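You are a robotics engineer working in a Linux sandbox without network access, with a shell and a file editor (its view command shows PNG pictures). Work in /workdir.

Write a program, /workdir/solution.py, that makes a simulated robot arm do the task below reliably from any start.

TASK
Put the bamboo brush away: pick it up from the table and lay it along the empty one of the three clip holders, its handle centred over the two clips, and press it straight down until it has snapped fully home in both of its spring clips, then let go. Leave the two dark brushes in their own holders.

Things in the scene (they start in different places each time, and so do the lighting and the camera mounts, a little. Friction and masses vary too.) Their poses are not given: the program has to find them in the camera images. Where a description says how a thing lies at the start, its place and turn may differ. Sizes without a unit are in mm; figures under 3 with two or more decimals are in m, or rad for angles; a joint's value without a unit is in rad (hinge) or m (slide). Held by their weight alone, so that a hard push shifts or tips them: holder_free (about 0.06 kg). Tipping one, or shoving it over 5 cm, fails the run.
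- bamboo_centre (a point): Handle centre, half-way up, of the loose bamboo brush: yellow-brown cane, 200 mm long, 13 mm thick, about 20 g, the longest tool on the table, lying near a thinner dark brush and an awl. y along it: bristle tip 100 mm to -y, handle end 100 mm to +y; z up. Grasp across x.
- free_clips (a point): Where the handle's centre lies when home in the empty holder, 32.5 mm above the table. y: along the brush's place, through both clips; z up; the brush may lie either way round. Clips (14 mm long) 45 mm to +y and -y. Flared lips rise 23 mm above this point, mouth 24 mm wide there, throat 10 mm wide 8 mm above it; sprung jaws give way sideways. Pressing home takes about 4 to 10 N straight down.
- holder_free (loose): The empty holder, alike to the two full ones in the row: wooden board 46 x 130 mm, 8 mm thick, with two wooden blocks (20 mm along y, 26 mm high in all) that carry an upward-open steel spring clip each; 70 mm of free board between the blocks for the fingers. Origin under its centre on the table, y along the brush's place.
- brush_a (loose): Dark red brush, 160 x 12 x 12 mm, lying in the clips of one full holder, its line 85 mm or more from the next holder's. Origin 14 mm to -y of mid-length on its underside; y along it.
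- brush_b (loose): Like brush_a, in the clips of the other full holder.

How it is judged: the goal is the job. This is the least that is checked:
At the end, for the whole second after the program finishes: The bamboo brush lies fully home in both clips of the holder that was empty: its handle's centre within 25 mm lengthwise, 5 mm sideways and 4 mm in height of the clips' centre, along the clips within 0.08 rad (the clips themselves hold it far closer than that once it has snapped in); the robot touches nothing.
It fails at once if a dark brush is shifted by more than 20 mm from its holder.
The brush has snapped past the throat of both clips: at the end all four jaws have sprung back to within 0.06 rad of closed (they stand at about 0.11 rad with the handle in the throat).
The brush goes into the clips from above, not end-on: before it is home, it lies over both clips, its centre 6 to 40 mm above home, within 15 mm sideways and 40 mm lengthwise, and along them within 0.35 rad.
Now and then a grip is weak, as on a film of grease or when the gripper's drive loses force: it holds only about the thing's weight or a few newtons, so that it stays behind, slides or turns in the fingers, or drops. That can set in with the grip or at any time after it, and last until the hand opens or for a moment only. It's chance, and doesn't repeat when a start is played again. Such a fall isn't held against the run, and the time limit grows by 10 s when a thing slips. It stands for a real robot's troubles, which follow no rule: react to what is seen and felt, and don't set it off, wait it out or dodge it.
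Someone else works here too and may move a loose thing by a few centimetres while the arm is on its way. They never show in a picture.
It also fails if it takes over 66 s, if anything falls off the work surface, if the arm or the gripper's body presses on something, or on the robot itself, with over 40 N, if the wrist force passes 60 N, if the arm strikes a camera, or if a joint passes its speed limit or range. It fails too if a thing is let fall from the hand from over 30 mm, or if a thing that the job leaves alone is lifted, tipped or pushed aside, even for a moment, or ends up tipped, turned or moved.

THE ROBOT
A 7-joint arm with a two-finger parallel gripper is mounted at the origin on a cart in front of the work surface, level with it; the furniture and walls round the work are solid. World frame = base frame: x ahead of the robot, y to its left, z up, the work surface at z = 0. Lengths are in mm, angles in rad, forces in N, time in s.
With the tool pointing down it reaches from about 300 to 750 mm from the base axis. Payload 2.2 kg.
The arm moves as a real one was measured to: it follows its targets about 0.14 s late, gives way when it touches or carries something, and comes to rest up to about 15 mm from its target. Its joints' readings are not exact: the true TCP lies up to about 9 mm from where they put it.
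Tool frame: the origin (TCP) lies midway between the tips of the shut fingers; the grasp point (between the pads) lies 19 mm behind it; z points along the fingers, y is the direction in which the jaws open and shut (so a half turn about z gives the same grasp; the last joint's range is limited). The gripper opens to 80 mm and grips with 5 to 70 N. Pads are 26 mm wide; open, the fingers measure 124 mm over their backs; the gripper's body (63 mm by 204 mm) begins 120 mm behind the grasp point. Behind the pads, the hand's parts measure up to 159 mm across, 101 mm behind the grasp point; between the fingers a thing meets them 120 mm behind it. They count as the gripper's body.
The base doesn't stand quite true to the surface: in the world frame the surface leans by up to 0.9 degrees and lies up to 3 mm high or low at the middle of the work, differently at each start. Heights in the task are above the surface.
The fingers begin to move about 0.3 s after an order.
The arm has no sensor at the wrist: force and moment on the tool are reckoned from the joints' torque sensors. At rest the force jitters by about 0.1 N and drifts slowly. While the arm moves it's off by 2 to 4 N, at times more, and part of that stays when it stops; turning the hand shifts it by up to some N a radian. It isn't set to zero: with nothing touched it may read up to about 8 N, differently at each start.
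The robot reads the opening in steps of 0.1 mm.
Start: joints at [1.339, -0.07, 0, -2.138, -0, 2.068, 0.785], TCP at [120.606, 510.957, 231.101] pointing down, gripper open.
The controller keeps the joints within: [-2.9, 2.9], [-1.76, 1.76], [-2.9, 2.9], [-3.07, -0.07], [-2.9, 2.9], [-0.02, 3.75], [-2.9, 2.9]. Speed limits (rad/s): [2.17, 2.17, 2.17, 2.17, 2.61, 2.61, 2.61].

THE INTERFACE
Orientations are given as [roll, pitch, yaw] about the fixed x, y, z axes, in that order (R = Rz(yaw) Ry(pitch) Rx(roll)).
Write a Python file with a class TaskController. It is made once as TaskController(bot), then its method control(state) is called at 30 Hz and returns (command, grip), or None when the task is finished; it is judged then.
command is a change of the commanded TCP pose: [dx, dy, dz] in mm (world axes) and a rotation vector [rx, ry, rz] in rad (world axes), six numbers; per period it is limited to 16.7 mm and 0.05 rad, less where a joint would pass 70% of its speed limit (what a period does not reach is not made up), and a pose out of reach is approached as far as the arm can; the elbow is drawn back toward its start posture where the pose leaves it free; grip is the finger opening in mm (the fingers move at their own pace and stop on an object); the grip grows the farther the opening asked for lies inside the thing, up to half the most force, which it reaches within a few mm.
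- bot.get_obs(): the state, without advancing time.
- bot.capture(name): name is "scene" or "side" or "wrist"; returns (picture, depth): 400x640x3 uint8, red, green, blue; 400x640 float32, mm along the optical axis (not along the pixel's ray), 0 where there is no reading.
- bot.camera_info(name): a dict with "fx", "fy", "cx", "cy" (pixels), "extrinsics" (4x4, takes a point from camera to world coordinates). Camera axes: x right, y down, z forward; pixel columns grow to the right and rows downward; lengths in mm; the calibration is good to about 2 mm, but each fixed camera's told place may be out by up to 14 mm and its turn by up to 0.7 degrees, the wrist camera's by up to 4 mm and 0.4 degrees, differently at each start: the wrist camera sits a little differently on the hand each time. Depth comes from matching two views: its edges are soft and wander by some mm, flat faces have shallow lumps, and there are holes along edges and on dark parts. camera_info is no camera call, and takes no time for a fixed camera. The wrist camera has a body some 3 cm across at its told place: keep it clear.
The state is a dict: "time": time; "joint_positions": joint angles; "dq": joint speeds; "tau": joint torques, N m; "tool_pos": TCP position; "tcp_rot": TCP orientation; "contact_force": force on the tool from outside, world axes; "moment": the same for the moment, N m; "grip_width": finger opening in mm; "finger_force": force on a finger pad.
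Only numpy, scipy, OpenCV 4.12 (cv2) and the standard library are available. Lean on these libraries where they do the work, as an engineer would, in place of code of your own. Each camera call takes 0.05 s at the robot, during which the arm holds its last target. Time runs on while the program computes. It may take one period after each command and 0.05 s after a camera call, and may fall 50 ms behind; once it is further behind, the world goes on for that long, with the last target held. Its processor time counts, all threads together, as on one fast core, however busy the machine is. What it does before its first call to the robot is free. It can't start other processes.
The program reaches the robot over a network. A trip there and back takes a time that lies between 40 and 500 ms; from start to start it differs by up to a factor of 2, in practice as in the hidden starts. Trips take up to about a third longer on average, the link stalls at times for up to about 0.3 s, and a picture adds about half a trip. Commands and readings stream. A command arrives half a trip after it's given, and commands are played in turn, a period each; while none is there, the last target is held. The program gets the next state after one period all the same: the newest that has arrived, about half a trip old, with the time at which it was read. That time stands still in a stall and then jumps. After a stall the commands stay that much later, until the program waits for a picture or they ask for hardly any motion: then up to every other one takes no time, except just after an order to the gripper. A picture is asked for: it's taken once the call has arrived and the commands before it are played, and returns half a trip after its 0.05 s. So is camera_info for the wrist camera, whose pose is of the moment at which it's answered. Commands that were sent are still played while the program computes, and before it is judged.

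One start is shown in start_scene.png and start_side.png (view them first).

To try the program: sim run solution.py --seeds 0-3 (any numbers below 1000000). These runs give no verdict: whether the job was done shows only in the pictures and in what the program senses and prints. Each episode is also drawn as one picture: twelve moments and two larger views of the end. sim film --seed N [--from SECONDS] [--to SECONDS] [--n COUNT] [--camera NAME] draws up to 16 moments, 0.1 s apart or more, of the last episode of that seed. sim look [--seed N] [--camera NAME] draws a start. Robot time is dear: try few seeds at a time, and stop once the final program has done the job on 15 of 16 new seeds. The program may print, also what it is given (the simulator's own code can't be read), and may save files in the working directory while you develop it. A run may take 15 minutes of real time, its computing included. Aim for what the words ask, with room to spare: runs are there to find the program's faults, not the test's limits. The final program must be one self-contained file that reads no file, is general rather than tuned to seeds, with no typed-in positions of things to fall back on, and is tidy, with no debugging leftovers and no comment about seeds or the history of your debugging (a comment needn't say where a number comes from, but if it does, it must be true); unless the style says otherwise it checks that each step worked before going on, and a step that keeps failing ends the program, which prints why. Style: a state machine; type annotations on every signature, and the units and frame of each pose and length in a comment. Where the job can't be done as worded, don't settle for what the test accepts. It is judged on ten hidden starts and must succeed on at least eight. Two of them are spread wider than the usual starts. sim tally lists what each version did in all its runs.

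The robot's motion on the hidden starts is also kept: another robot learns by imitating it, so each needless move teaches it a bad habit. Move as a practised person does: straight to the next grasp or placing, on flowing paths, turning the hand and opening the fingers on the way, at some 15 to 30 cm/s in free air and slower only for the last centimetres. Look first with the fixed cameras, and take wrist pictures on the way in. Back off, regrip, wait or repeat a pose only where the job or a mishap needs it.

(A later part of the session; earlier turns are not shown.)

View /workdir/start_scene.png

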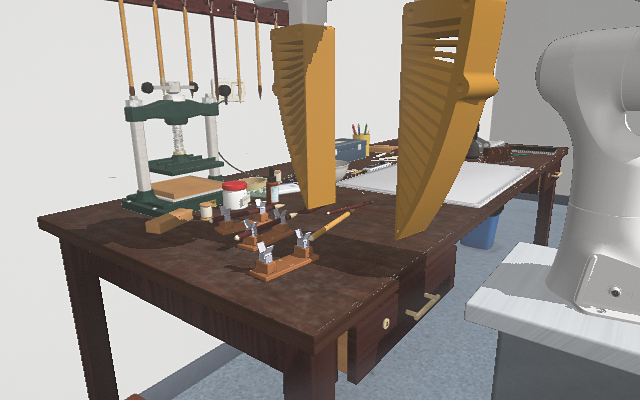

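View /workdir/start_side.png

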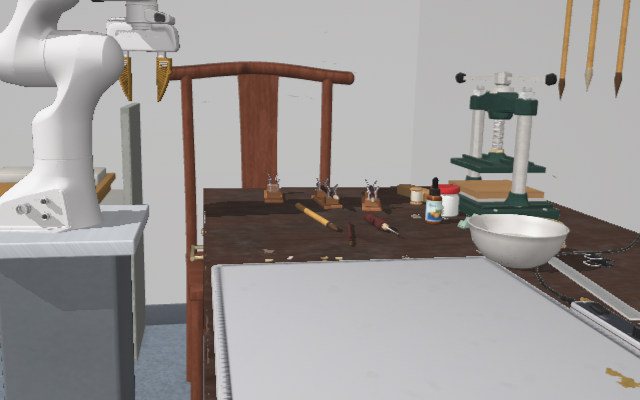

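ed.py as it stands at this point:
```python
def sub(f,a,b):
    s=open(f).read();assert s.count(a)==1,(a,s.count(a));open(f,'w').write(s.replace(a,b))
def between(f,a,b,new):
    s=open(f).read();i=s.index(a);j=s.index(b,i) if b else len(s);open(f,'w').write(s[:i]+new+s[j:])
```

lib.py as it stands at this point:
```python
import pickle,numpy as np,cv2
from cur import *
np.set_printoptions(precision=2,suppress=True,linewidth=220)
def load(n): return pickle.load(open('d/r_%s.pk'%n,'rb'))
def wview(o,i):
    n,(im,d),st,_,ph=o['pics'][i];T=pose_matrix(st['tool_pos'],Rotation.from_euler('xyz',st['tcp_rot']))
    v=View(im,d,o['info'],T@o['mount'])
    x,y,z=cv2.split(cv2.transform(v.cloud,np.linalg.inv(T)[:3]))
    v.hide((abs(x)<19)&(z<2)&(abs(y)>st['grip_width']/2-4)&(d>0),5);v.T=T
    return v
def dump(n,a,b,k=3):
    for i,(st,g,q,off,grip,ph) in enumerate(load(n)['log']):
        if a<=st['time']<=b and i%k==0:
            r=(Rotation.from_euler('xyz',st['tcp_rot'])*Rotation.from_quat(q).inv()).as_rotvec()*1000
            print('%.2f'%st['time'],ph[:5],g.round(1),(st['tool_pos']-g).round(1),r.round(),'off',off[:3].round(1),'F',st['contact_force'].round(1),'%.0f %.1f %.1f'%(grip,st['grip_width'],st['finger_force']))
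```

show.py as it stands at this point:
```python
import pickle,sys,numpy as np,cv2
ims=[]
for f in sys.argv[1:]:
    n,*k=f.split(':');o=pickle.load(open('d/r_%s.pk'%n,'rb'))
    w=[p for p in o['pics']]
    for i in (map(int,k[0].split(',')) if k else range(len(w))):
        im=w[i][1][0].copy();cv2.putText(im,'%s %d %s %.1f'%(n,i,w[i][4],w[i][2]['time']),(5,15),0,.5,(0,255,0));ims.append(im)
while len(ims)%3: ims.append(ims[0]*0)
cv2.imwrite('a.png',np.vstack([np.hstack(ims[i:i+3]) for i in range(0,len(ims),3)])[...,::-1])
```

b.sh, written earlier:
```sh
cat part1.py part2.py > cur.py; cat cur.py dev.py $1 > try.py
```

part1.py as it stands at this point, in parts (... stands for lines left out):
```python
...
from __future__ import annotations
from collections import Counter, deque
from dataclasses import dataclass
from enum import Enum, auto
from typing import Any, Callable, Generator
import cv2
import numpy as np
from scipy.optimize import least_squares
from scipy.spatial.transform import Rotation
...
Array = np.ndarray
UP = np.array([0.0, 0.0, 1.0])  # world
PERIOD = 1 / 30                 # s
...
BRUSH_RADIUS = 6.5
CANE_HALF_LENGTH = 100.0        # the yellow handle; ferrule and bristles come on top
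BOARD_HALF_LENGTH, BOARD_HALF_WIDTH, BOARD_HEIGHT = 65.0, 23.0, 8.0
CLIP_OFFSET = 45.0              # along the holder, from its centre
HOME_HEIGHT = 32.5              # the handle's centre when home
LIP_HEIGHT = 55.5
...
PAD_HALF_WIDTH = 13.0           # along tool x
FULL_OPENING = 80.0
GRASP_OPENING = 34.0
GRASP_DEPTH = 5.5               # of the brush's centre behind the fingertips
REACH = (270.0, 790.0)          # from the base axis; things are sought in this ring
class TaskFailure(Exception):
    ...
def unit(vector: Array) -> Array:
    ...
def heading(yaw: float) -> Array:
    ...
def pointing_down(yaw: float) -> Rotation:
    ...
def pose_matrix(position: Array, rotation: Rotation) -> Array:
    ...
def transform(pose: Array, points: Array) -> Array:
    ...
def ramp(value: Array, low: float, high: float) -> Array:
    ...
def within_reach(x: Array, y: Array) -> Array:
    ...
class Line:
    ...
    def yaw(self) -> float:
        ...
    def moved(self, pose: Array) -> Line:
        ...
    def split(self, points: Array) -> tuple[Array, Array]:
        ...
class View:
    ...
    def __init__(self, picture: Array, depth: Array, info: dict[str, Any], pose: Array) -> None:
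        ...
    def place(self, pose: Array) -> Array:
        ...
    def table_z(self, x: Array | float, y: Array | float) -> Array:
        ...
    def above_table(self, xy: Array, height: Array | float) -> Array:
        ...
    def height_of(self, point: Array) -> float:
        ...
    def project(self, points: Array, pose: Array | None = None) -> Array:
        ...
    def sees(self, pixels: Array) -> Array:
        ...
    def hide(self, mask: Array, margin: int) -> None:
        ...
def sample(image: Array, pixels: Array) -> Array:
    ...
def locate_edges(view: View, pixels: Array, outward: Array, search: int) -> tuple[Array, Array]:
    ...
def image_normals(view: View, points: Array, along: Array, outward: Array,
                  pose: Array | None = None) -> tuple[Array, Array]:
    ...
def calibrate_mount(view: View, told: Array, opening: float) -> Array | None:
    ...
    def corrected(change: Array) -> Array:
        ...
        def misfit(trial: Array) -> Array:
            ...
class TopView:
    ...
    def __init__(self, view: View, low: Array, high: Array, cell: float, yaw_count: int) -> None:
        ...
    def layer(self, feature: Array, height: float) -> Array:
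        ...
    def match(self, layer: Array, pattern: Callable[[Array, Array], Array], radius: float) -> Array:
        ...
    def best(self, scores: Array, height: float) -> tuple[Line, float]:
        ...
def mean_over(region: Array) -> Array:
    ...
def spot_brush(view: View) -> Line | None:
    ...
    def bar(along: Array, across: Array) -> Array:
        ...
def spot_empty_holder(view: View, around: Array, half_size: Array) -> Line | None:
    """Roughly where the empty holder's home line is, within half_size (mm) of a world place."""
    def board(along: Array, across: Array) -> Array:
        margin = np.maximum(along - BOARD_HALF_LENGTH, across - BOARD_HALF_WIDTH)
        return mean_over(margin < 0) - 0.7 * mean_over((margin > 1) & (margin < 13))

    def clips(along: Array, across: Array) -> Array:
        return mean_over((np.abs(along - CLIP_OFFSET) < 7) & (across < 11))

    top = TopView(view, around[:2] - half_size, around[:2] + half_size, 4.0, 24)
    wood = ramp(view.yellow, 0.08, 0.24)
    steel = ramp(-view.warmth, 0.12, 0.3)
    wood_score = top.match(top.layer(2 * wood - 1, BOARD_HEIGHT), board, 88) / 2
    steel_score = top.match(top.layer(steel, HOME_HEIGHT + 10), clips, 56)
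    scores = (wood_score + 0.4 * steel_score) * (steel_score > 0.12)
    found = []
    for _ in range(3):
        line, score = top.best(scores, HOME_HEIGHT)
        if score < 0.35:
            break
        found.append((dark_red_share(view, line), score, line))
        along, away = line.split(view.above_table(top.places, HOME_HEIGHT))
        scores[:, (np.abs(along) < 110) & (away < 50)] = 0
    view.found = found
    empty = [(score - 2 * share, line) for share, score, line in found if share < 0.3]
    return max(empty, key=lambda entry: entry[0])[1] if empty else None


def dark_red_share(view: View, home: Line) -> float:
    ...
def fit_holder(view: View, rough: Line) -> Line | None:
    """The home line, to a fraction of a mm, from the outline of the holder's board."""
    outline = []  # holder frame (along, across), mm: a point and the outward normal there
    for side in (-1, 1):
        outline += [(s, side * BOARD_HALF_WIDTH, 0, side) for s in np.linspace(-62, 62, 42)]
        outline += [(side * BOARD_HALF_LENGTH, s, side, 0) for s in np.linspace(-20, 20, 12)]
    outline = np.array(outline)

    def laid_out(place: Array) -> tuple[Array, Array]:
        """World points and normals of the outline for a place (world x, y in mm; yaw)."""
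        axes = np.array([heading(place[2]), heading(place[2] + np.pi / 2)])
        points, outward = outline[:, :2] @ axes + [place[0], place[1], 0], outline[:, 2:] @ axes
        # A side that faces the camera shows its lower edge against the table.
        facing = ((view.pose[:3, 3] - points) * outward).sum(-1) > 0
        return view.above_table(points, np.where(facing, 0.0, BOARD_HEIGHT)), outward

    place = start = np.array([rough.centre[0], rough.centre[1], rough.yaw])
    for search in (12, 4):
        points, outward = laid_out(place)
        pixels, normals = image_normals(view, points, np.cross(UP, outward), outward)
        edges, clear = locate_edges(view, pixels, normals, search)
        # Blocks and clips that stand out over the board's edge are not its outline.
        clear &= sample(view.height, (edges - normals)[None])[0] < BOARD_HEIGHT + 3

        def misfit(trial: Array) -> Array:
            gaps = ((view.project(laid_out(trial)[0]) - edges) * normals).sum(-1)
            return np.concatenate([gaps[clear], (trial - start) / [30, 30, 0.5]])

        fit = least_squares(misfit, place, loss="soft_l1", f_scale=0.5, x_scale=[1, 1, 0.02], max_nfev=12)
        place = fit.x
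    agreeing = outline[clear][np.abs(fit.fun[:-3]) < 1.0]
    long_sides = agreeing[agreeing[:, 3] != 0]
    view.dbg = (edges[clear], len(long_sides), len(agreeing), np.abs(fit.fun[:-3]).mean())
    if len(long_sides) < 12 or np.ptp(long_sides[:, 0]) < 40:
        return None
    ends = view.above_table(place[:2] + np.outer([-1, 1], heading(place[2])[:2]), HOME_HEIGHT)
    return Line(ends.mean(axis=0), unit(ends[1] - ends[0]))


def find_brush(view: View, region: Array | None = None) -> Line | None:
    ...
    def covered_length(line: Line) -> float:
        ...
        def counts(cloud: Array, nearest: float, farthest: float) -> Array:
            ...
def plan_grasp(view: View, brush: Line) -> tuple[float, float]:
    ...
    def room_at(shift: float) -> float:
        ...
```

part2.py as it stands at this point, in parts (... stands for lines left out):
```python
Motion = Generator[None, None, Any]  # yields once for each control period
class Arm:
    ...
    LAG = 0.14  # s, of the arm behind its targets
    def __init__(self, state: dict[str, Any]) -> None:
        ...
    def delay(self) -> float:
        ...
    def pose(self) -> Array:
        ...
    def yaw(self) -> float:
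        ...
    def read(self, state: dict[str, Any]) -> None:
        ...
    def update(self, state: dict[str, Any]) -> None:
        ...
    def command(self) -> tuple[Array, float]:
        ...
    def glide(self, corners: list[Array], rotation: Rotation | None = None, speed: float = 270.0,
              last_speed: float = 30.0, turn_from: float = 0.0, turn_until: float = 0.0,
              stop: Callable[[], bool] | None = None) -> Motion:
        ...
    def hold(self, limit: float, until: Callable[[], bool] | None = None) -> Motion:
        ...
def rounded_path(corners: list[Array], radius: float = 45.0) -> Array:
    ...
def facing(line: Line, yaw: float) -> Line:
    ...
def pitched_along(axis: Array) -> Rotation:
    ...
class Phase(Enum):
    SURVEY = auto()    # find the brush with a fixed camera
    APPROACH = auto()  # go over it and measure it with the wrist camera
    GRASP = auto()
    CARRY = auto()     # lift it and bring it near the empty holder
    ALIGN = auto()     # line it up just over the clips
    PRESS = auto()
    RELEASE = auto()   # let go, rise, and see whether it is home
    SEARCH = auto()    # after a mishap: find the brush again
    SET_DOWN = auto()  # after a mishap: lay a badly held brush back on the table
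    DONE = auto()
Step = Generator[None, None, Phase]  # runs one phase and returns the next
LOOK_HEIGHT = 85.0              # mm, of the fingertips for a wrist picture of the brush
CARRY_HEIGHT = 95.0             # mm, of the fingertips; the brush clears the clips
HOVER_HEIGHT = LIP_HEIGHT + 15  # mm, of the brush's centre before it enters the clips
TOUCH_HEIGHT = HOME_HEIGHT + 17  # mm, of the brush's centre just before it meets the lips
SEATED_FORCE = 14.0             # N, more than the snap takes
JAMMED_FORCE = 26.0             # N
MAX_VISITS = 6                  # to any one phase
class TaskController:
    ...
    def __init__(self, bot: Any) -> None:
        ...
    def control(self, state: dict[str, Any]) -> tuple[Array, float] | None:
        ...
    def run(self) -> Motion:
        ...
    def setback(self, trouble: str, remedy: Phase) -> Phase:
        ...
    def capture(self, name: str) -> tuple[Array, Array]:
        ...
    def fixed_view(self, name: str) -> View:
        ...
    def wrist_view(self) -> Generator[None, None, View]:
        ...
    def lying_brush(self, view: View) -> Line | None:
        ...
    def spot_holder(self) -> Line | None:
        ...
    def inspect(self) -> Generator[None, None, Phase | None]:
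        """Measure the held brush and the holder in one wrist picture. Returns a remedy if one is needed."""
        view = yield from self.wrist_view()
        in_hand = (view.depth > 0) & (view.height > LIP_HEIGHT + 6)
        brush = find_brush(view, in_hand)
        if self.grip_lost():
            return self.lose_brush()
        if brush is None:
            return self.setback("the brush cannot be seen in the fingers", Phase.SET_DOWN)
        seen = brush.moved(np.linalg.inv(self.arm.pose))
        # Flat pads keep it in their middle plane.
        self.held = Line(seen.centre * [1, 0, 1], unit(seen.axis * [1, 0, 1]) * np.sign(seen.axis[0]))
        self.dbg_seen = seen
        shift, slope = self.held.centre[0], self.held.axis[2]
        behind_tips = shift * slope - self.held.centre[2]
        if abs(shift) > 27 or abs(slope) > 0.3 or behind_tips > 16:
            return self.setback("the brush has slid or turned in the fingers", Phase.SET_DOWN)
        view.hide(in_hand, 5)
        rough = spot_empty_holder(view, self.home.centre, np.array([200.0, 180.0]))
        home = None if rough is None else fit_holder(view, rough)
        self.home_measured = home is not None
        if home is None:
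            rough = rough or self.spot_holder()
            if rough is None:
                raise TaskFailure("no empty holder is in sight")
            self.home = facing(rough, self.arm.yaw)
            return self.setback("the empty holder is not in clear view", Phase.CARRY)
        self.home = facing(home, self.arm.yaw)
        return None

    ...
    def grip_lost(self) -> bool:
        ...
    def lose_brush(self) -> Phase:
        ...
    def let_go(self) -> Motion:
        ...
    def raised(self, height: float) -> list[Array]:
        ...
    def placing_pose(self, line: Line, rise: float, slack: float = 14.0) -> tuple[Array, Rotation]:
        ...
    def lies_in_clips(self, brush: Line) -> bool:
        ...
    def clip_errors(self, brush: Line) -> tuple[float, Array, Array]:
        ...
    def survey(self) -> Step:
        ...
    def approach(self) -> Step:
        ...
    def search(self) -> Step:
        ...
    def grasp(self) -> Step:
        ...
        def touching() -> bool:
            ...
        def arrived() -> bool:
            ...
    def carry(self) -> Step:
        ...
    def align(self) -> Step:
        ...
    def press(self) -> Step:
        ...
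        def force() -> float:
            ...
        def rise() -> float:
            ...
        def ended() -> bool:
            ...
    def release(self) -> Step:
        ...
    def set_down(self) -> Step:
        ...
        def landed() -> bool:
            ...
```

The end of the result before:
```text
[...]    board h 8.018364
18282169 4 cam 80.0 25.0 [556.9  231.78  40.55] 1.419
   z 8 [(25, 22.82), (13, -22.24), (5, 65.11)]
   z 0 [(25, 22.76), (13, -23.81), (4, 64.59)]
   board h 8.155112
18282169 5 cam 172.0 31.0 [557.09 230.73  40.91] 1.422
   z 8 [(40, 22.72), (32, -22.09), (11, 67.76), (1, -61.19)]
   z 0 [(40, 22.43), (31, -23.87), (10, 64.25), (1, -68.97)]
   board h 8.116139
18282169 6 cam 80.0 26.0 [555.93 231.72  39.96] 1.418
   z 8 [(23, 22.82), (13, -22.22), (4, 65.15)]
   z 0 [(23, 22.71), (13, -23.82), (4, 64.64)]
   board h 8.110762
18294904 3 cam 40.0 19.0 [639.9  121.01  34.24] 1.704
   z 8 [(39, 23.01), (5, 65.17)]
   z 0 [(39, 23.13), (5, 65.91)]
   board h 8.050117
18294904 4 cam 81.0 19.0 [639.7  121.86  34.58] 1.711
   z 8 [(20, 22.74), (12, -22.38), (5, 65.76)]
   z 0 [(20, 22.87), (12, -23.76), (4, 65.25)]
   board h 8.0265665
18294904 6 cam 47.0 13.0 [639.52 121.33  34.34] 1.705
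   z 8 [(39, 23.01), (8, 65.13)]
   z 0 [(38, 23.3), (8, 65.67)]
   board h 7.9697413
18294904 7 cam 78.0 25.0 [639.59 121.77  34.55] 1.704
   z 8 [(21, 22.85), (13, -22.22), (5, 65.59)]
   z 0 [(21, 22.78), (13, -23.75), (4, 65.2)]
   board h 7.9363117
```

```bash
cd /workdir; python3 - <<'E'
from ed import *
f='part1.py'
sub(f,'''        # A side that faces the camera shows its lower edge against the table.
''','''        # A side that faces the camera shows its lower edge, any other its rounded upper edge.
''')
sub(f,"np.where(facing, 0.0, BOARD_HEIGHT)","np.where(facing, 0.0, BOARD_HEIGHT - 2)")
sub(f,'''    wood = ramp(view.yellow, 0.08, 0.24)
    steel = ramp(-view.warmth, 0.12, 0.3)
''','''    on_table = (view.height > -30) | (view.depth == 0)
    wood = ramp(view.yellow, 0.08, 0.24) * on_table
    steel = ramp(-view.warmth, 0.12, 0.3) * on_table
''')
sub(f,"        if score < 0.35:","        if score < 0.25:")
sub(f,"(steel_score > 0.12)","(steel_score > 0.06)")
sub(f,'''    if len(long_sides) < 12 or np.ptp(long_sides[:, 0]) < 40:
''','''    if len(long_sides) < 12 or np.ptp(long_sides[:, 0]) < 40 or len(agreeing) < 0.7 * clear.sum():
''')
f='part2.py'
between(f,"        view.hide(in_hand, 5)","        self.home_measured = home",'''        view.hide(in_hand, 4)
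        rough = home = fit_holder(view, self.home) if self.home_measured else None
        if home is None:
            rough = spot_empty_holder(view, self.home.centre, np.array([150.0, 130.0]))
            home = None if rough is None else fit_holder(view, rough)
''')
E
sh b.sh; cat > t5.py <<'E'
from lib import *
for n,ii,h in ((18282169,(3,4,5,6),(556.7,231.8,1.423)),(18294904,(3,4,6,7),(639.9,121,1.704))):
  o=load(n)
  for i in ii:
    v=wview(o,i);ih=(v.depth>0)&(v.height>61.5);v.hide(ih,4)
    home=Line(v.above_table(np.array(h[:2]),32.5),heading(h[2]))
    r=spot_empty_holder(v,home.centre+[13,9,0],np.array([150.,130]));print([(round(a,2),round(b,2),l.centre,round(l.yaw,2)) for a,b,l in v.found])
    f=r and fit_holder(v,r);print('   ',f and (f.centre,f.yaw),v.dbg[1:])
    for dx in ([6,0,0],[0,15,0],[12,0,0],[25,0,0],[-25,0,0],[0,-30,0],[0,30,0],[-46,0,0],[46,0,0]):
        f=fit_holder(v,Line(home.centre+dx,home.axis));print(f and (f.centre-home.centre)[:2].round(1),end=' ')
    print()
E
python3 t5.py
```

```text
[(0.0, 0.58, array([555.7 , 230.8 ,  39.75]), 1.44), (0.95, 0.56, array([435.7, 254.8,  38.9]), 1.7)]
    (array([556.7 , 232.04,  39.77]), 1.4231259103086331) (42, 51, np.float64(0.1319104832783536))
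[0.  0.2] [ 2.  13.8] None None None [ -4.4 -29.4] [ 4.2 28.6] None None 
[(0.94, 0.69, array([443.7 , 254.8 ,  39.51]), 1.57), (0.0, 0.33, array([555.7 , 230.8 ,  40.52]), 1.44)]
    (array([556.96, 231.72,  40.55]), 1.4186631056151353) (39, 44, np.float64(0.36916853385800436))
[ 0.3 -0.1] [0.4 2. ] None None None None [-1.3 -9.7] None None 
[(0.0, 0.8, array([559.7 , 242.8 ,  41.06]), 1.44), (1.0, 0.47, array([439.7 , 258.8 ,  39.82]), 1.57), (0.0, 0.25, array([495.7 , 210.8 ,  40.01]), 3.01)]
    (array([557.14, 230.77,  40.91]), 1.420447818815221) (70, 82, np.float64(0.729324839384807))
[ 0.5 -1.1] [ -51.6 -355.7] None None None [ -48.3 -328.7] [ -40.3 -283.2] None None 
[(0.94, 0.66, array([443.7 , 254.8 ,  39.07]), 1.57), (0.0, 0.31, array([555.7 , 234.8 ,  39.98]), 1.44)]
    (array([556.04, 231.74,  39.96]), 1.419466788526563) (37, 42, np.float64(0.4216518021606302))
[-0.7 -0.1] [-0.7 -0.1] None None None None [0.4 7.1] None None 
[(0.87, 0.67, array([730.9 , 156.  ,  33.62]), 1.44), (0.0, 0.49, array([638.9 , 124.  ,  34.22]), 1.7)]
    (array([639.84, 121.18,  34.24]), 1.7037507289357228) (38, 44, np.float64(0.14402992888014368))
[-0.1  0.2] [-2.  14.7] None None None [  3.9 -29.5] [-4.  29.5] None None 
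[(0.99, 0.66, array([730.9 , 156.  ,  34.13]), 1.57), (0.0, 0.31, array([638.9 , 124.  ,  34.57]), 1.7)]
    (array([639.68, 121.83,  34.58]), 1.7080717251115225) (35, 41, np.float64(0.2929667462995127))
[-0.2  0.8] [-2.9 20.6] None None None None [-5.  35.6] None None 
[(0.88, 0.68, array([730.9 , 156.  ,  33.78]), 1.44), (0.0, 0.52, array([638.9 , 124.  ,  34.33]), 1.7)]
    (array([639.42, 121.45,  34.34]), 1.7047306395587696) (39, 47, np.float64(0.11425960794427743))
[-0.5  0.4] [-2.4 14.7] None None None [  3.6 -29.5] [-4.4 29.4] None None 
[(0.95, 0.69, array([726.9 , 156.  ,  34.11]), 1.57), (0.0, 0.29, array([638.9 , 124.  ,  34.54]), 1.7)]
    (array([639.67, 121.78,  34.55]), 1.7045919726227838) (36, 42, np.float64(0.32533732703256396))
[-0.3  0.8] [-3. 21.] None None None None [-5.  35.7] None None 
/workdir/cur.py:365: RuntimeWarning: Mean of empty slice.
  view.dbg = (edges[clear], len(long_sides), len(agreeing), np.abs(fit.fun[:-3]).mean())
numpy/_core/_methods.py:144: RuntimeWarning: invalid value encountered in scalar divide
  ret = ret.dtype.type(ret / rcount)
```

```bash
cd /workdir; python3 - <<'E'
from ed import *
f='part1.py'
sub(f,"        if score < 0.25:","        if score < 0.2:")
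between(f,"    if len(long_sides) < 12","    ends = view.above_table(place[:2]",'''    pinned = len(long_sides) >= 12 and np.ptp(long_sides[:, 0]) >= 40 and len(agreeing) >= len(long_sides) + 3
    if not pinned or len(agreeing) < 0.7 * clear.sum() or np.linalg.norm((place - start)[:2]) > 20:
        return None
''')
sub(f,'''        clear &= sample(view.height, (edges - normals)[None])[0] < BOARD_HEIGHT + 3
''','''        clear &= sample(view.height, (edges - normals)[None])[0] < BOARD_HEIGHT + 3
        if clear.sum() < 15:
            return None
''')
E
sh b.sh; sim run try.py --seeds 0-1
```

```text
seed 0: ran (20.72 s, 0.55 s of it while the program computed)
  peaks (forces smoothed over 0.04 s; joint_speed as a share of its limit): {'wrist_N': 20.82, 'joint_speed': 0.34}
  printed:
    0.0 SURVEY w80.5 f0 | brush [ 460.  -120.     6.5] 1.440 0.000
    0.6 APPROACH w80.5 f0
    4.1 GRASP w80.0 f0 | brush [ 462.8 -142.     9.7] 1.498 0.005 | b225.0 193.0 [ True  True] room 56.4 fit [] found []
    7.0 CARRY w10.9 f18 | home [540.  232.   35.7] 1.440 0.000 | held [-0.   0.  -6.1] 0.000 0.000
    9.5 ALIGN w10.7 f35 | home [556.7 232.   39.7] 1.423 0.009 | held [-2.4 -0.  -6.7] 0.000 -0.005 | seen [-2.4 -0.7 -6.7] 0.010 -0.005 | b75.0 75.0 [False  True] room -1 fit [42.   51.    0.15] found [(0.96, 0.71), (0.0, 0.56), (0.6, 0.22)]
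    11.2 PRESS w10.7 f35 | home [557.  231.7  40.6] 1.421 0.010 | held [-2.6 -0.  -6.6] 0.000 -0.005 | seen [-2.6 -0.2 -6.6] 0.003 -0.005 | b75.0 75.0 [False  True] room -1 fit [40.   45.    0.38] found []
    17.3 RELEASE w10.7 f35 | press 14.19 -1.22
    The brush is home in both clips (19.2 s).
    18.8 RELEASE w34.0 f0 | brush [551.7 228.9  40.1] 1.428 0.009 | home [551.5 227.2  39.8] 1.415 0.009 | final 1.73 [-0.61  0.62] [0.29 0.28] | b185.0 193.0 [ True  True] room -1 fit [60.   67.    0.41] found []
    /workdir/d/r_18428031.pk mount True [ 3.33 -2.03  0.1 ]
seed 1: ran (16.48 s, 0.42 s of it while the program computed)
  peaks (forces smoothed over 0.04 s; joint_speed as a share of its limit): {'wrist_N': 14.2, 'joint_speed': 0.37}
  printed:
    0.0 SURVEY w80.5 f0 | brush [528.  -76.    6.5] 1.702 0.000
    0.6 APPROACH w80.5 f0
    4.2 GRASP w80.0 f0 | brush [526.5 -91.5   8.9] 1.735 -0.003 | b225.0 192.0 [ True  True] room 36.6 fit [] found []
    7.0 CARRY w10.7 f35 | home [628.  140.   23.1] 1.702 0.000 | held [-0.   0.  -6.3] 0.000 0.000
    9.0 ALIGN w10.7 f35 | home [639.9 121.1  34.2] 1.704 -0.007 | held [-5.3 -0.  -6.9] -0.000 0.011 | seen [-5.3 -0.  -6.9] -0.003 0.011 | b75.0 73.0 [False  True] room -1 fit [37.   44.    0.15] found [(0.89, 0.69), (0.0, 0.48)]
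    10.6 PRESS w10.7 f35 | home [639.8 121.8  34.6] 1.709 -0.006 | held [-5.   0.  -6.7] -0.000 0.008 | seen [-5.   0.3 -6.7] -0.011 0.008 | b75.0 73.0 [False  True] room -1 fit [32.   38.    0.31] found []
    13.0 RELEASE w10.7 f35 | press 23.17 -0.89
    The brush is home in both clips (15.0 s).
    14.6 RELEASE w34.0 f0 | brush [638.5 138.5  34.4] 1.713 -0.002 | home [640.3 121.4  34.5] 1.702 -0.006 | final 17.2 [-1.22 -0.22] [-0.25  0.09] | b170.0 163.0 [ True  True] room -1 fit [54.   62.    0.31] found []
    /workdir/d/r_18423045.pk mount True [2.81 2.47 0.61]
seed 0 drawn, picture: /workdir/pics/film_13_0.png
seed 1 drawn, picture: /workdir/pics/film_13_1.png
2 run
```

View /workdir/pics/film_13_0.png

```bash
cd /workdir; python3 -c "
from lib import *
dump(18428031,11,19,3);print();dump(18423045,10.6,15,3)"; python3 show.py 18428031:4,5 18423045:4,5
```

View /workdir/a.png

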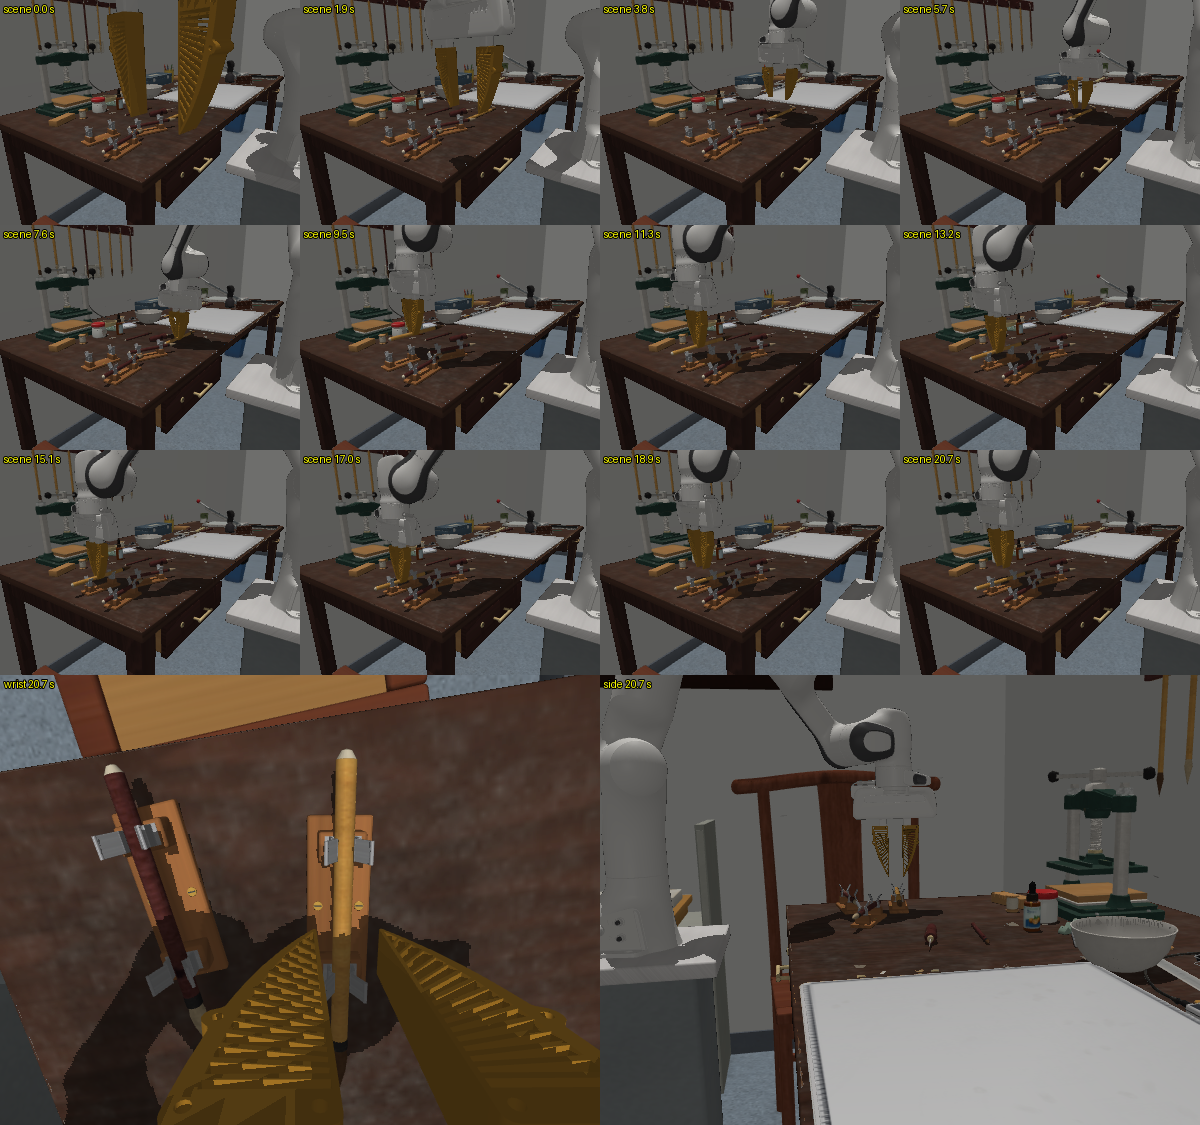

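```text
11.00 ALIGN [557.  234.4  71.1] [-4.4  0.7 12.6] [-1.  9.  4.] off [-6.1  0.6 -0.3] F [ 0.3  2.4 -3.6] 0 10.7 35.0
11.11 ALIGN [557.  234.4  71.1] [-4.   0.3  5.8] [-3. 14.  3.] off [-6.1  0.6 -0.3] F [-1.1  0.5 -3.4] 0 10.7 35.0
11.21 PRESS [557.1 234.4  70.4] [-3.4 -0.5  2. ] [-4. 15.  1.] off [-6.1  0.6 -0.3] F [-0.5  1.6 -3.1] 0 10.7 35.0
11.77 PRESS [557.2 234.4  67.4] [-0.9 -1.6  2.6] [-4. 13. -2.] off [-6.3  0.  -0.4] F [-0.5  2.1 -2.6] 0 10.7 35.0
11.87 PRESS [557.3 234.3  64.4] [-1.  -1.6  5.6] [-4. 13. -2.] off [-6.5 -0.4 -0.5] F [-0.4  2.1 -2.7] 0 10.7 35.0
11.97 PRESS [557.4 234.3  61.4] [-1.  -1.6  8.6] [-4. 13. -2.] off [-6.6 -0.6 -0.5] F [-0.2  2.1 -2.7] 0 10.7 35.0
12.07 PRESS [557.4 234.3  58.4] [-0.6 -1.4 11.4] [-4. 12. -1.] off [-6.6 -0.7 -0.6] F [ 0.1  1.7 -3. ] 0 10.7 35.0
12.18 PRESS [557.4 234.3  55.4] [ 0.7 -0.7 13.1] [-3.  8. -1.] off [-6.3 -0.8 -0.2] F [-0.5  1.7 -3.5] 0 10.7 35.0
12.27 PRESS [557.4 234.3  52.8] [ 1.6 -0.2 13.3] [-2.  6. -0.] off [-5.9 -0.7  0.2] F [-2.2  2.8 -2.6] 0 10.7 35.0
12.38 PRESS [557.4 234.3  51. ] [ 2.3  0.4 11.7] [-2.  4.  0.] off [-5.4 -0.6  0.4] F [-1.1  1.9  0.1] 0 10.7 35.0
12.47 PRESS [557.4 234.3  51. ] [2.8 0.7 8.2] [-2.  3.  0.] off [-4.9 -0.4  0.6] F [ 1.1  1.3 -1.5] 0 10.7 35.0
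12.57 PRESS [557.4 234.3  51. ] [3.  1.  4.9] [-2.  3.  1.] off [-4.4 -0.3  0.7] F [ 0.6  2.5 -1.5] 0 10.7 35.0
12.67 PRESS [557.4 234.3  51. ] [3.2 1.1 2.2] [-2.  2.  1.] off [-3.9 -0.   0.7] F [ 0.4  1.7 -2.7] 0 10.7 35.0
12.78 PRESS [557.4 234.3  51. ] [3.5 1.3 0.2] [-2.  2.  1.] off [-3.3  0.2  0.7] F [ 0.7  3.1 -0.2] 0 10.7 35.0
12.87 PRESS [557.4 234.3  51. ] [3.8 1.3 0.2] [-2.  1.  1.] off [-2.6  0.4  0.7] F [ 0.9  2.3 -0.8] 0 10.7 35.0
12.97 PRESS [557.4 234.3  51. ] [3.9 1.3 0.2] [-2. -0.  1.] off [-1.9  0.6  0.8] F [ 1.1  1.7 -0.7] 0 10.7 35.0
13.07 PRESS [557.4 234.3  51. ] [4.  1.3 0.2] [-2. -1.  2.] off [-1.3  0.8  0.8] F [1.1 1.9 0.3] 0 10.7 35.0
13.17 PRESS [557.4 234.3  51. ] [4.1 1.3 0.2] [-3. -1.  2.] off [-0.6  1.   0.8] F [0.6 1.9 0.7] 0 10.7 35.0
13.28 PRESS [557.4 234.3  51. ] [4.2 1.3 0.1] [-3. -2.  2.] off [0.1 1.3 0.8] F [0.4 1.1 0.7] 0 10.7 35.0
13.37 PRESS [557.4 234.3  51. ] [4.2 1.3 0. ] [-3. -2.  2.] off [0.8 1.5 0.8] F [-0.3  1.2  1.5] 0 10.7 35.0
13.47 PRESS [557.4 234.3  51. ] [ 4.3  1.3 -0.1] [-3. -3.  2.] off [1.5 1.7 0.8] F [-1.1  1.7  1.6] 0 10.7 35.0
13.57 PRESS [557.4 234.3  51. ] [ 4.3  1.3 -0.2] [-3. -3.  2.] off [2.2 1.9 0.7] F [-0.9  1.7  1.9] 0 10.7 35.0
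13.68 PRESS [557.4 234.3  51. ] [ 4.3  1.3 -0.4] [-3. -4.  2.] off [2.9 2.1 0.6] F [-0.8  1.3  2. ] 0 10.7 35.0
13.77 PRESS [557.4 234.3  51. ] [ 4.4  1.3 -0.5] [-3. -4.  2.] off [3.6 2.3 0.5] F [-0.2  1.4  1.8] 0 10.7 35.0
13.87 PRESS [557.4 234.3  51. ] [ 4.4  1.3 -0.6] [-3. -5.  2.] off [4.3 2.5 0.4] F [-0.5  1.8  2.6] 0 10.7 35.0
13.97 PRESS [557.4 234.3  51. ] [ 4.4  1.3 -0.7] [-3. -5.  2.] off [5.  2.7 0.3] F [-1.   2.1  2.9] 0 10.7 35.0
14.07 PRESS [557.4 234.3  51. ] [ 4.3  1.3 -0.7] [-3. -5.  2.] off [5.7 2.9 0.2] F [-0.7  2.5  2.4] 0 10.7 35.0
14.18 PRESS [557.4 234.3  51. ] [ 4.2  1.3 -0.7] [-3. -6.  2.] off [6.4 3.1 0.1] F [-0.4  2.6  2.4] 0 10.7 35.0
14.27 PRESS [557.4 234.3  51. ] [ 4.1  1.3 -0.7] [-3. -7.  3.] off [ 7.   3.3 -0. ] F [-0.6  2.8  2.2] 0 10.7 35.0
14.37 PRESS [557.4 234.3  51. ] [ 3.9  1.3 -0.7] [-2. -7.  3.] off [ 7.6  3.5 -0.1] F [-0.2  2.8  1.9] 0 10.7 35.0
14.47 PRESS [557.2 234.3  49.1] [3.9 1.2 1.1] [-2. -8.  3.] off [ 8.   3.7 -0.2] F [0.3 2.1 1.9] 0 10.7 35.0
14.57 PRESS [557.  234.2  45.6] [3.9 0.9 4.6] [-3. -7.  2.] off [ 8.   3.7 -0.2] F [-0.5  1.8  1.6] 0 10.7 35.0
14.67 PRESS [556.7 234.   42.2] [3.7 0.6 8.1] [-3. -7.  2.] off [ 8.   3.7 -0.2] F [0.6 2.5 0.8] 0 10.7 35.0
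14.77 PRESS [556.4 233.9  38.7] [ 3.6  0.2 11.5] [-3. -6.  2.] off [ 8.   3.7 -0.2] F [0.5 2.6 1.1] 0 10.7 35.0
14.88 PRESS [556.2 233.8  35.2] [ 3.8  0.1 14.5] [-3. -7.  1.] off [ 8.   3.7 -0.2] F [1.  1.6 2.7] 0 10.7 35.0
14.97 PRESS [555.9 233.7  31.7] [ 4.2  0.  17.4] [-2. -9.  1.] off [ 8.   3.7 -0.2] F [0.4 2.1 4.5] 0 10.7 35.0
15.07 PRESS [555.6 233.6  28.2] [ 4.  -0.1 19.7] [ -2. -11.   1.] off [ 8.   3.7 -0.2] F [0.8 1.6 2.5] 0 10.7 35.0
15.18 PRESS [555.4 233.5  24.7] [ 1.4 -1.8 19.6] [-4. -8.  1.] off [ 8.   3.7 -0.2] F [0.4 1.1 0.8] 0 10.7 35.0
15.28 PRESS [555.2 233.4  22. ] [-1.  -3.2 18.7] [-5. -7. -0.] off [ 8.   3.7 -0.2] F [1.1 1.4 0.2] 0 10.7 35.0
15.38 PRESS [555.2 233.4  22. ] [-2.6 -4.1 15.4] [-5. -6. -0.] off [ 8.   3.7 -0.2] F [ 0.5  0.4 -0.7] 0 10.7 35.0
15.47 PRESS [555.2 233.4  22. ] [-3.8 -4.8 11.9] [-6. -4. -0.] off [ 8.   3.7 -0.2] F [-1.   2.1 -2.7] 0 10.7 35.0
15.57 PRESS [555.2 233.4  22. ] [-3.9 -4.8 11. ] [-5. -5. -0.] off [ 8.   3.7 -0.2] F [-2.3 -0.3  7. ] 0 10.7 35.0
15.68 PRESS [555.1 233.4  21.6] [-3.8 -4.8 11.3] [-6. -5. -0.] off [ 8.   3.7 -0.2] F [-1.7 -0.1  5.9] 0 10.7 35.0
15.78 PRESS [554.9 233.3  20.6] [-3.6 -4.7 12.3] [-6. -5. -0.] off [ 8.   3.7 -0.2] F [-1.7  0.1  5.9] 0 10.7 35.0
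15.87 PRESS [554.7 233.2  19.7] [-3.4 -4.6 13.3] [-6. -5. -0.] off [ 8.   3.7 -0.2] F [-1.9  0.1  6. ] 0 10.7 35.0
15.97 PRESS [554.6 233.1  18.7] [-3.3 -4.5 14.3] [-6. -5. -0.] off [ 8.   3.7 -0.2] F [-1.8  0.3  6. ] 0 10.7 35.0
16.07 PRESS [554.4 233.1  17.7] [-3.1 -4.5 15.3] [-6. -5. -0.] off [ 8.   3.7 -0.2] F [-1.9  0.3  6.2] 0 10.7 35.0
16.18 PRESS [554.2 233.   16.7] [-2.9 -4.4 16.2] [-6. -5. -0.] off [ 8.   3.7 -0.2] F [-1.8  0.4  6.4] 0 10.7 35.0
16.27 PRESS [554.  232.9  15.7] [-2.7 -4.3 17.2] [-6. -5. -0.] off [ 8.   3.7 -0.2] F [-2.   0.3  7.3] 0 10.7 35.0
16.38 PRESS [553.8 232.8  14.8] [-2.6 -4.3 18.1] [-6. -5.  0.] off [ 8.   3.7 -0.2] F [-2.5  0.2  8.2] 0 10.7 35.0
16.48 PRESS [553.7 232.8  13.8] [-2.4 -4.2 19.1] [-6. -5.  0.] off [ 8.   3.7 -0.2] F [-2.5  0.2  9. ] 0 10.7 35.0
16.57 PRESS [553.5 232.7  12.8] [-2.2 -4.1 20.1] [-7. -5.  0.] off [ 8.   3.7 -0.2] F [-2.8  0.1  9.9] 0 10.7 35.0
16.68 PRESS [553.3 232.6  11.8] [-2. -4. 21.] [-7. -5.  0.] off [ 8.   3.7 -0.2] F [-3.2  0.1 10.8] 0 10.7 35.0
16.77 PRESS [553.1 232.5  10.8] [-1.9 -4.  22. ] [-7. -5.  0.] off [ 8.   3.7 -0.2] F [-3.4  0.  11.5] 0 10.7 35.0
16.88 PRESS [552.9 232.5   9.9] [-1.7 -3.9 23. ] [-7. -6.  0.] off [ 8.   3.7 -0.2] F [-3.6 -0.1 12.5] 0 10.7 35.0
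16.98 PRESS [552.8 232.4   8.9] [-1.5 -3.8 23.9] [-7. -6.  0.] off [ 8.   3.7 -0.2] F [-3.9 -0.5 13.3] 0 10.7 35.0
17.07 PRESS [552.6 232.3   7.9] [-1.3 -3.7 24.9] [-7. -6.  0.] off [ 8.   3.7 -0.2] F [-4.1 -0.5 14.3] 0 10.7 35.0
17.17 PRESS [552.4 232.2   6.9] [-1.2 -3.7 25.8] [-7. -6.  0.] off [ 8.   3.7 -0.2] F [-4.4 -0.6 15.2] 0 10.7 35.0
17.27 RELEA [552.2 232.1   6.9] [-1.  -3.5 25.8] [-7. -6.  0.] off [ 8.   3.7 -0.2] F [-4.6 -0.8 16.1] 34 10.7 35.0
17.38 RELEA [552.  231.2  12.9] [-0.8 -2.7 19.9] [-7. -6.  0.] off [ 8.   3.7 -0.2] F [-4.9 -1.  17. ] 34 10.7 35.0
17.48 RELEA [551.6 229.9  21.7] [-0.4 -1.3 11. ] [-7. -6.  0.] off [ 8.   3.7 -0.2] F [-5.3 -1.3 17.6] 34 10.7 35.0
17.57 RELEA [551.3 228.7  29.5] [-0.1 -0.2  3.2] [-7. -6.  0.] off [ 8.   3.7 -0.2] F [-5.2 -1.3 16.7] 34 10.7 35.0
17.67 RELEA [551.2 228.6  30.7] [ 0.  -0.   2.1] [-7. -6.  0.] off [ 8.   3.7 -0.2] F [-4.3 -0.7 12.7] 34 10.7 35.0
17.77 RELEA [551.2 228.6  30.7] [ 0.1 -0.   2.2] [-7. -7.  0.] off [ 8.   3.7 -0.2] F [-3.2  0.8  7.4] 34 10.7 35.0
17.88 RELEA [551.2 228.6  30.7] [-0.1 -0.3  2.1] [-7. -6.  0.] off [ 8.   3.7 -0.2] F [ 0.1  2.  -3.3] 34 14.7 0.0
17.97 RELEA [551.2 228.6  34.7] [-2.3 -2.5 -4. ] [-10.  -2.  -2.] off [ 8.   3.7 -0.2] F [ 1.4  1.2 -1.2] 34 23.1 0.0
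18.07 RELEA [551.2 228.6  44.7] [ -4.4  -4.8 -16.1] [-12.   2.  -3.] off [ 8.   3.7 -0.2] F [ 1.4  2.7 -1.5] 34 32.2 0.0
18.18 RELEA [551.2 228.6  59.9] [ -5.   -5.4 -31.9] [-13.   3.  -4.] off [ 8.   3.7 -0.2] F [ 1.4  2.4 -2.4] 34 33.7 0.0
18.27 RELEA [551.2 228.6  72.5] [ -5.   -5.4 -44.5] [-13.   3.  -4.] off [ 8.   3.7 -0.2] F [ 1.   2.  -2.6] 34 33.9 0.0
18.38 RELEA [551.2 228.6  81.6] [ -4.5  -5.2 -52.5] [-12.   2.  -4.] off [ 8.   3.7 -0.2] F [ 0.2  1.5 -2.6] 34 34.0 0.0
18.47 RELEA [551.2 228.6  88.3] [ -3.4  -4.9 -54.2] [-11.  -2.  -4.] off [ 8.   3.7 -0.2] F [ 1.4  1.4 -2.5] 34 34.0 0.0
18.57 RELEA [551.2 228.6  93. ] [ -3.3  -5.  -46.6] [-11.  -3.  -4.] off [ 8.   3.7 -0.2] F [ 1.   1.2 -2.2] 34 34.0 0.0
18.68 RELEA [551.2 228.6  93. ] [ -3.2  -5.2 -32.3] [-11.  -6.  -4.] off [ 8.   3.7 -0.2] F [ 0.8  2.5 -2.2] 34 34.0 0.0
18.77 RELEA [551.2 228.6  93. ] [ -3.3  -5.5 -19.4] [-10.  -8.  -4.] off [ 8.   3.7 -0.2] F [ 1.1  2.5 -3. ] 34 34.0 0.0

10.97 PRESS [639.2 126.5  63.7] [0.6 2.2 0.7] [-3. 10.  2.] off [-4.4  2.  -0.8] F [ 3.  -0.1 -0.7] 0 10.7 35.0
11.07 PRESS [639.2 126.6  60.7] [0.6 2.1 3.7] [-3. 10.  2.] off [-4.2  2.6 -0.9] F [ 3.2 -0.1 -0.7] 0 10.7 35.0
11.17 PRESS [639.1 126.7  57.7] [0.7 2.  6.7] [-3. 10.  1.] off [-4.1  3.1 -0.9] F [ 3.2 -0.1 -0.7] 0 10.7 35.0
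11.27 PRESS [639.1 126.7  54.7] [0.8 2.  9.7] [-2. 10. -0.] off [-4.   3.4 -1. ] F [ 2.9 -0.3 -1.1] 0 10.7 35.0
11.37 PRESS [639.1 126.8  51.7] [ 1.7  2.  12.5] [-2.  7. -1.] off [-3.7  3.7 -0.7] F [ 3.6  0.  -0.1] 0 10.7 35.0
11.47 PRESS [639.1 126.8  48.7] [ 2.5  2.  13.9] [-1.  4. -2.] off [-3.1  4.  -0.3] F [ 3.  -0.6  0.3] 0 10.7 35.0
11.57 PRESS [639.1 126.8  46.3] [ 2.7  1.7 13.4] [-1.  2. -3.] off [-2.5  4.2  0.1] F [ 2.8  0.3 -0.7] 0 10.7 35.0
11.67 PRESS [639.1 126.8  44.9] [ 2.5  1.4 11.2] [-2.  1. -3.] off [-2.1  4.4  0.3] F [ 1.5 -1.4 -1. ] 0 10.7 35.0
11.77 PRESS [639.1 126.8  44.9] [2.2 1.2 7.5] [-2.  0. -2.] off [-1.9  4.6  0.5] F [ 1.8  1.  -2.3] 0 10.7 35.0
11.87 PRESS [639.1 126.8  44.9] [1.6 0.9 4. ] [-2.  0. -2.] off [-1.7  4.7  0.5] F [ 1.3 -1.8 -0.6] 0 10.7 35.0
11.97 PRESS [639.  126.7  43.1] [0.9 0.7 3. ] [-3.  1. -2.] off [-1.6  4.8  0.6] F [ 2.4 -0.8 -0.1] 0 10.7 35.0
12.07 PRESS [638.7 126.7  39.6] [1.3 0.6 5.8] [-3.  0. -3.] off [-1.6  4.8  0.6] F [ 1.8 -1.2  1.7] 0 10.7 35.0
12.17 PRESS [638.4 126.6  36.1] [1.6 0.6 9.3] [-3.  0. -3.] off [-1.6  4.8  0.6] F [ 1.8 -0.9  1.2] 0 10.7 35.0
12.27 PRESS [638.1 126.6  32.6] [ 1.9  0.7 12.7] [-3.  0. -3.] off [-1.6  4.8  0.6] F [ 1.3 -0.8  2.7] 0 10.7 35.0
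12.37 PRESS [637.9 126.5  29.1] [ 2.3  0.7 15.9] [-2. -1. -3.] off [-1.6  4.8  0.6] F [ 0.9 -1.1  3.8] 0 10.7 35.0
12.47 PRESS [637.6 126.4  25.6] [ 2.8  0.7 18.8] [-2. -3. -3.] off [-1.6  4.8  0.6] F [ 0.6 -0.4  6.4] 0 10.7 35.0
12.57 PRESS [637.3 126.4  22.2] [ 3.3  0.8 21.7] [-2. -5. -3.] off [-1.6  4.8  0.6] F [0.1 0.3 8.5] 0 10.7 35.0
12.67 PRESS [637.  126.3  18.7] [ 3.8  0.8 24.7] [-1. -7. -3.] off [-1.6  4.8  0.6] F [-0.8  1.3 10.6] 0 10.7 35.0
12.77 PRESS [636.8 126.3  15.9] [ 3.7  0.7 25.9] [-1. -8. -3.] off [-1.6  4.8  0.6] F [-0.8  0.7  5.8] 0 10.7 35.0
12.87 PRESS [636.8 126.3  15.9] [ 3.2  0.2 20.9] [-2. -9. -3.] off [-1.6  4.8  0.6] F [1.8 1.5 3.4] 0 10.7 35.0
12.97 PRESS [636.8 126.3  15.9] [ 3.2 -0.1 14.6] [ -2. -10.  -3.] off [-1.6  4.8  0.6] F [2.4 0.4 1.8] 0 10.7 35.0
13.07 RELEA [637.4 126.2  17.8] [ 2.5 -0.2  9.4] [-2. -9. -3.] off [-1.6  4.8  0.6] F [0.2 0.2 9.8] 34 10.7 35.0
13.17 RELEA [639.5 126.   24.3] [ 0.4 -0.   2.8] [ -2. -10.  -3.] off [-1.6  4.8  0.6] F [-1.2 -0.3  9.2] 34 10.7 35.0
13.27 RELEA [639.7 126.   25. ] [0.2 0.  2.1] [ -2. -10.  -3.] off [-1.6  4.8  0.6] F [-1.2 -0.2  9.3] 34 10.7 35.0
13.37 RELEA [639.7 126.   25. ] [0.2 0.  2.1] [ -2. -10.  -3.] off [-1.6  4.8  0.6] F [-1.  -0.3  9.4] 34 10.7 35.0
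13.47 RELEA [639.7 126.   25. ] [0.2 0.  2.2] [ -2. -10.  -3.] off [-1.6  4.8  0.6] F [-0.5  0.   7.6] 34 10.7 35.0
13.57 RELEA [639.7 126.   25. ] [0.2 0.  2.2] [ -2. -10.  -3.] off [-1.6  4.8  0.6] F [-0.8 -0.   7.6] 34 10.9 22.6
13.67 RELEA [639.7 126.   25.7] [ 0.2 -0.2  1.3] [-3. -9. -4.] off [-1.6  4.8  0.6] F [2.5 0.5 1. ] 34 17.7 0.0
13.77 RELEA [639.7 126.   31.7] [-0.3 -0.9 -6. ] [-3. -8. -4.] off [-1.6  4.8  0.6] F [ 2.5  1.1 -1.8] 34 27.2 0.0
13.87 RELEA [639.7 126.   43.7] [ -0.7  -1.5 -19. ] [-4. -6. -4.] off [-1.6  4.8  0.6] F [ 2.1  1.6 -1.8] 34 33.1 0.0
13.97 RELEA [639.7 126.   58.8] [ -0.8  -1.7 -34.4] [-4. -6. -5.] off [-1.6  4.8  0.6] F [ 1.3  1.5 -2.1] 34 33.9 0.0
14.07 RELEA [639.7 126.   70.1] [ -0.7  -1.7 -45.6] [-4. -6. -4.] off [-1.6  4.8  0.6] F [ 1.2  1.3 -1.7] 34 34.0 0.0
14.17 RELEA [639.7 126.   78.3] [  0.4  -1.5 -52.4] [-4. -8. -4.] off [-1.6  4.8  0.6] F [ 1.7  1.4 -1.2] 34 34.0 0.0
14.27 RELEA [639.7 126.   84.3] [  1.9  -1.1 -51.7] [-4. -9. -4.] off [-1.6  4.8  0.6] F [ 0.9  0.5 -2.4] 34 34.0 0.0
14.37 RELEA [639.7 126.   87. ] [  3.2  -0.6 -42.1] [-3. -9. -4.] off [-1.6  4.8  0.6] F [ 0.4  1.2 -1.5] 34 34.0 0.0
14.47 RELEA [639.7 126.   87. ] [  4.1  -0.2 -28.1] [ -2. -11.  -4.] off [-1.6  4.8  0.6] F [ 2.1  0.1 -0.9] 34 34.0 0.0
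14.57 RELEA [639.7 126.   87. ] [  4.1  -0.1 -16.5] [ -1. -13.  -4.] off [-1.6  4.8  0.6] F [ 2.4  0.3 -0.9] 34 34.0 0.0
```

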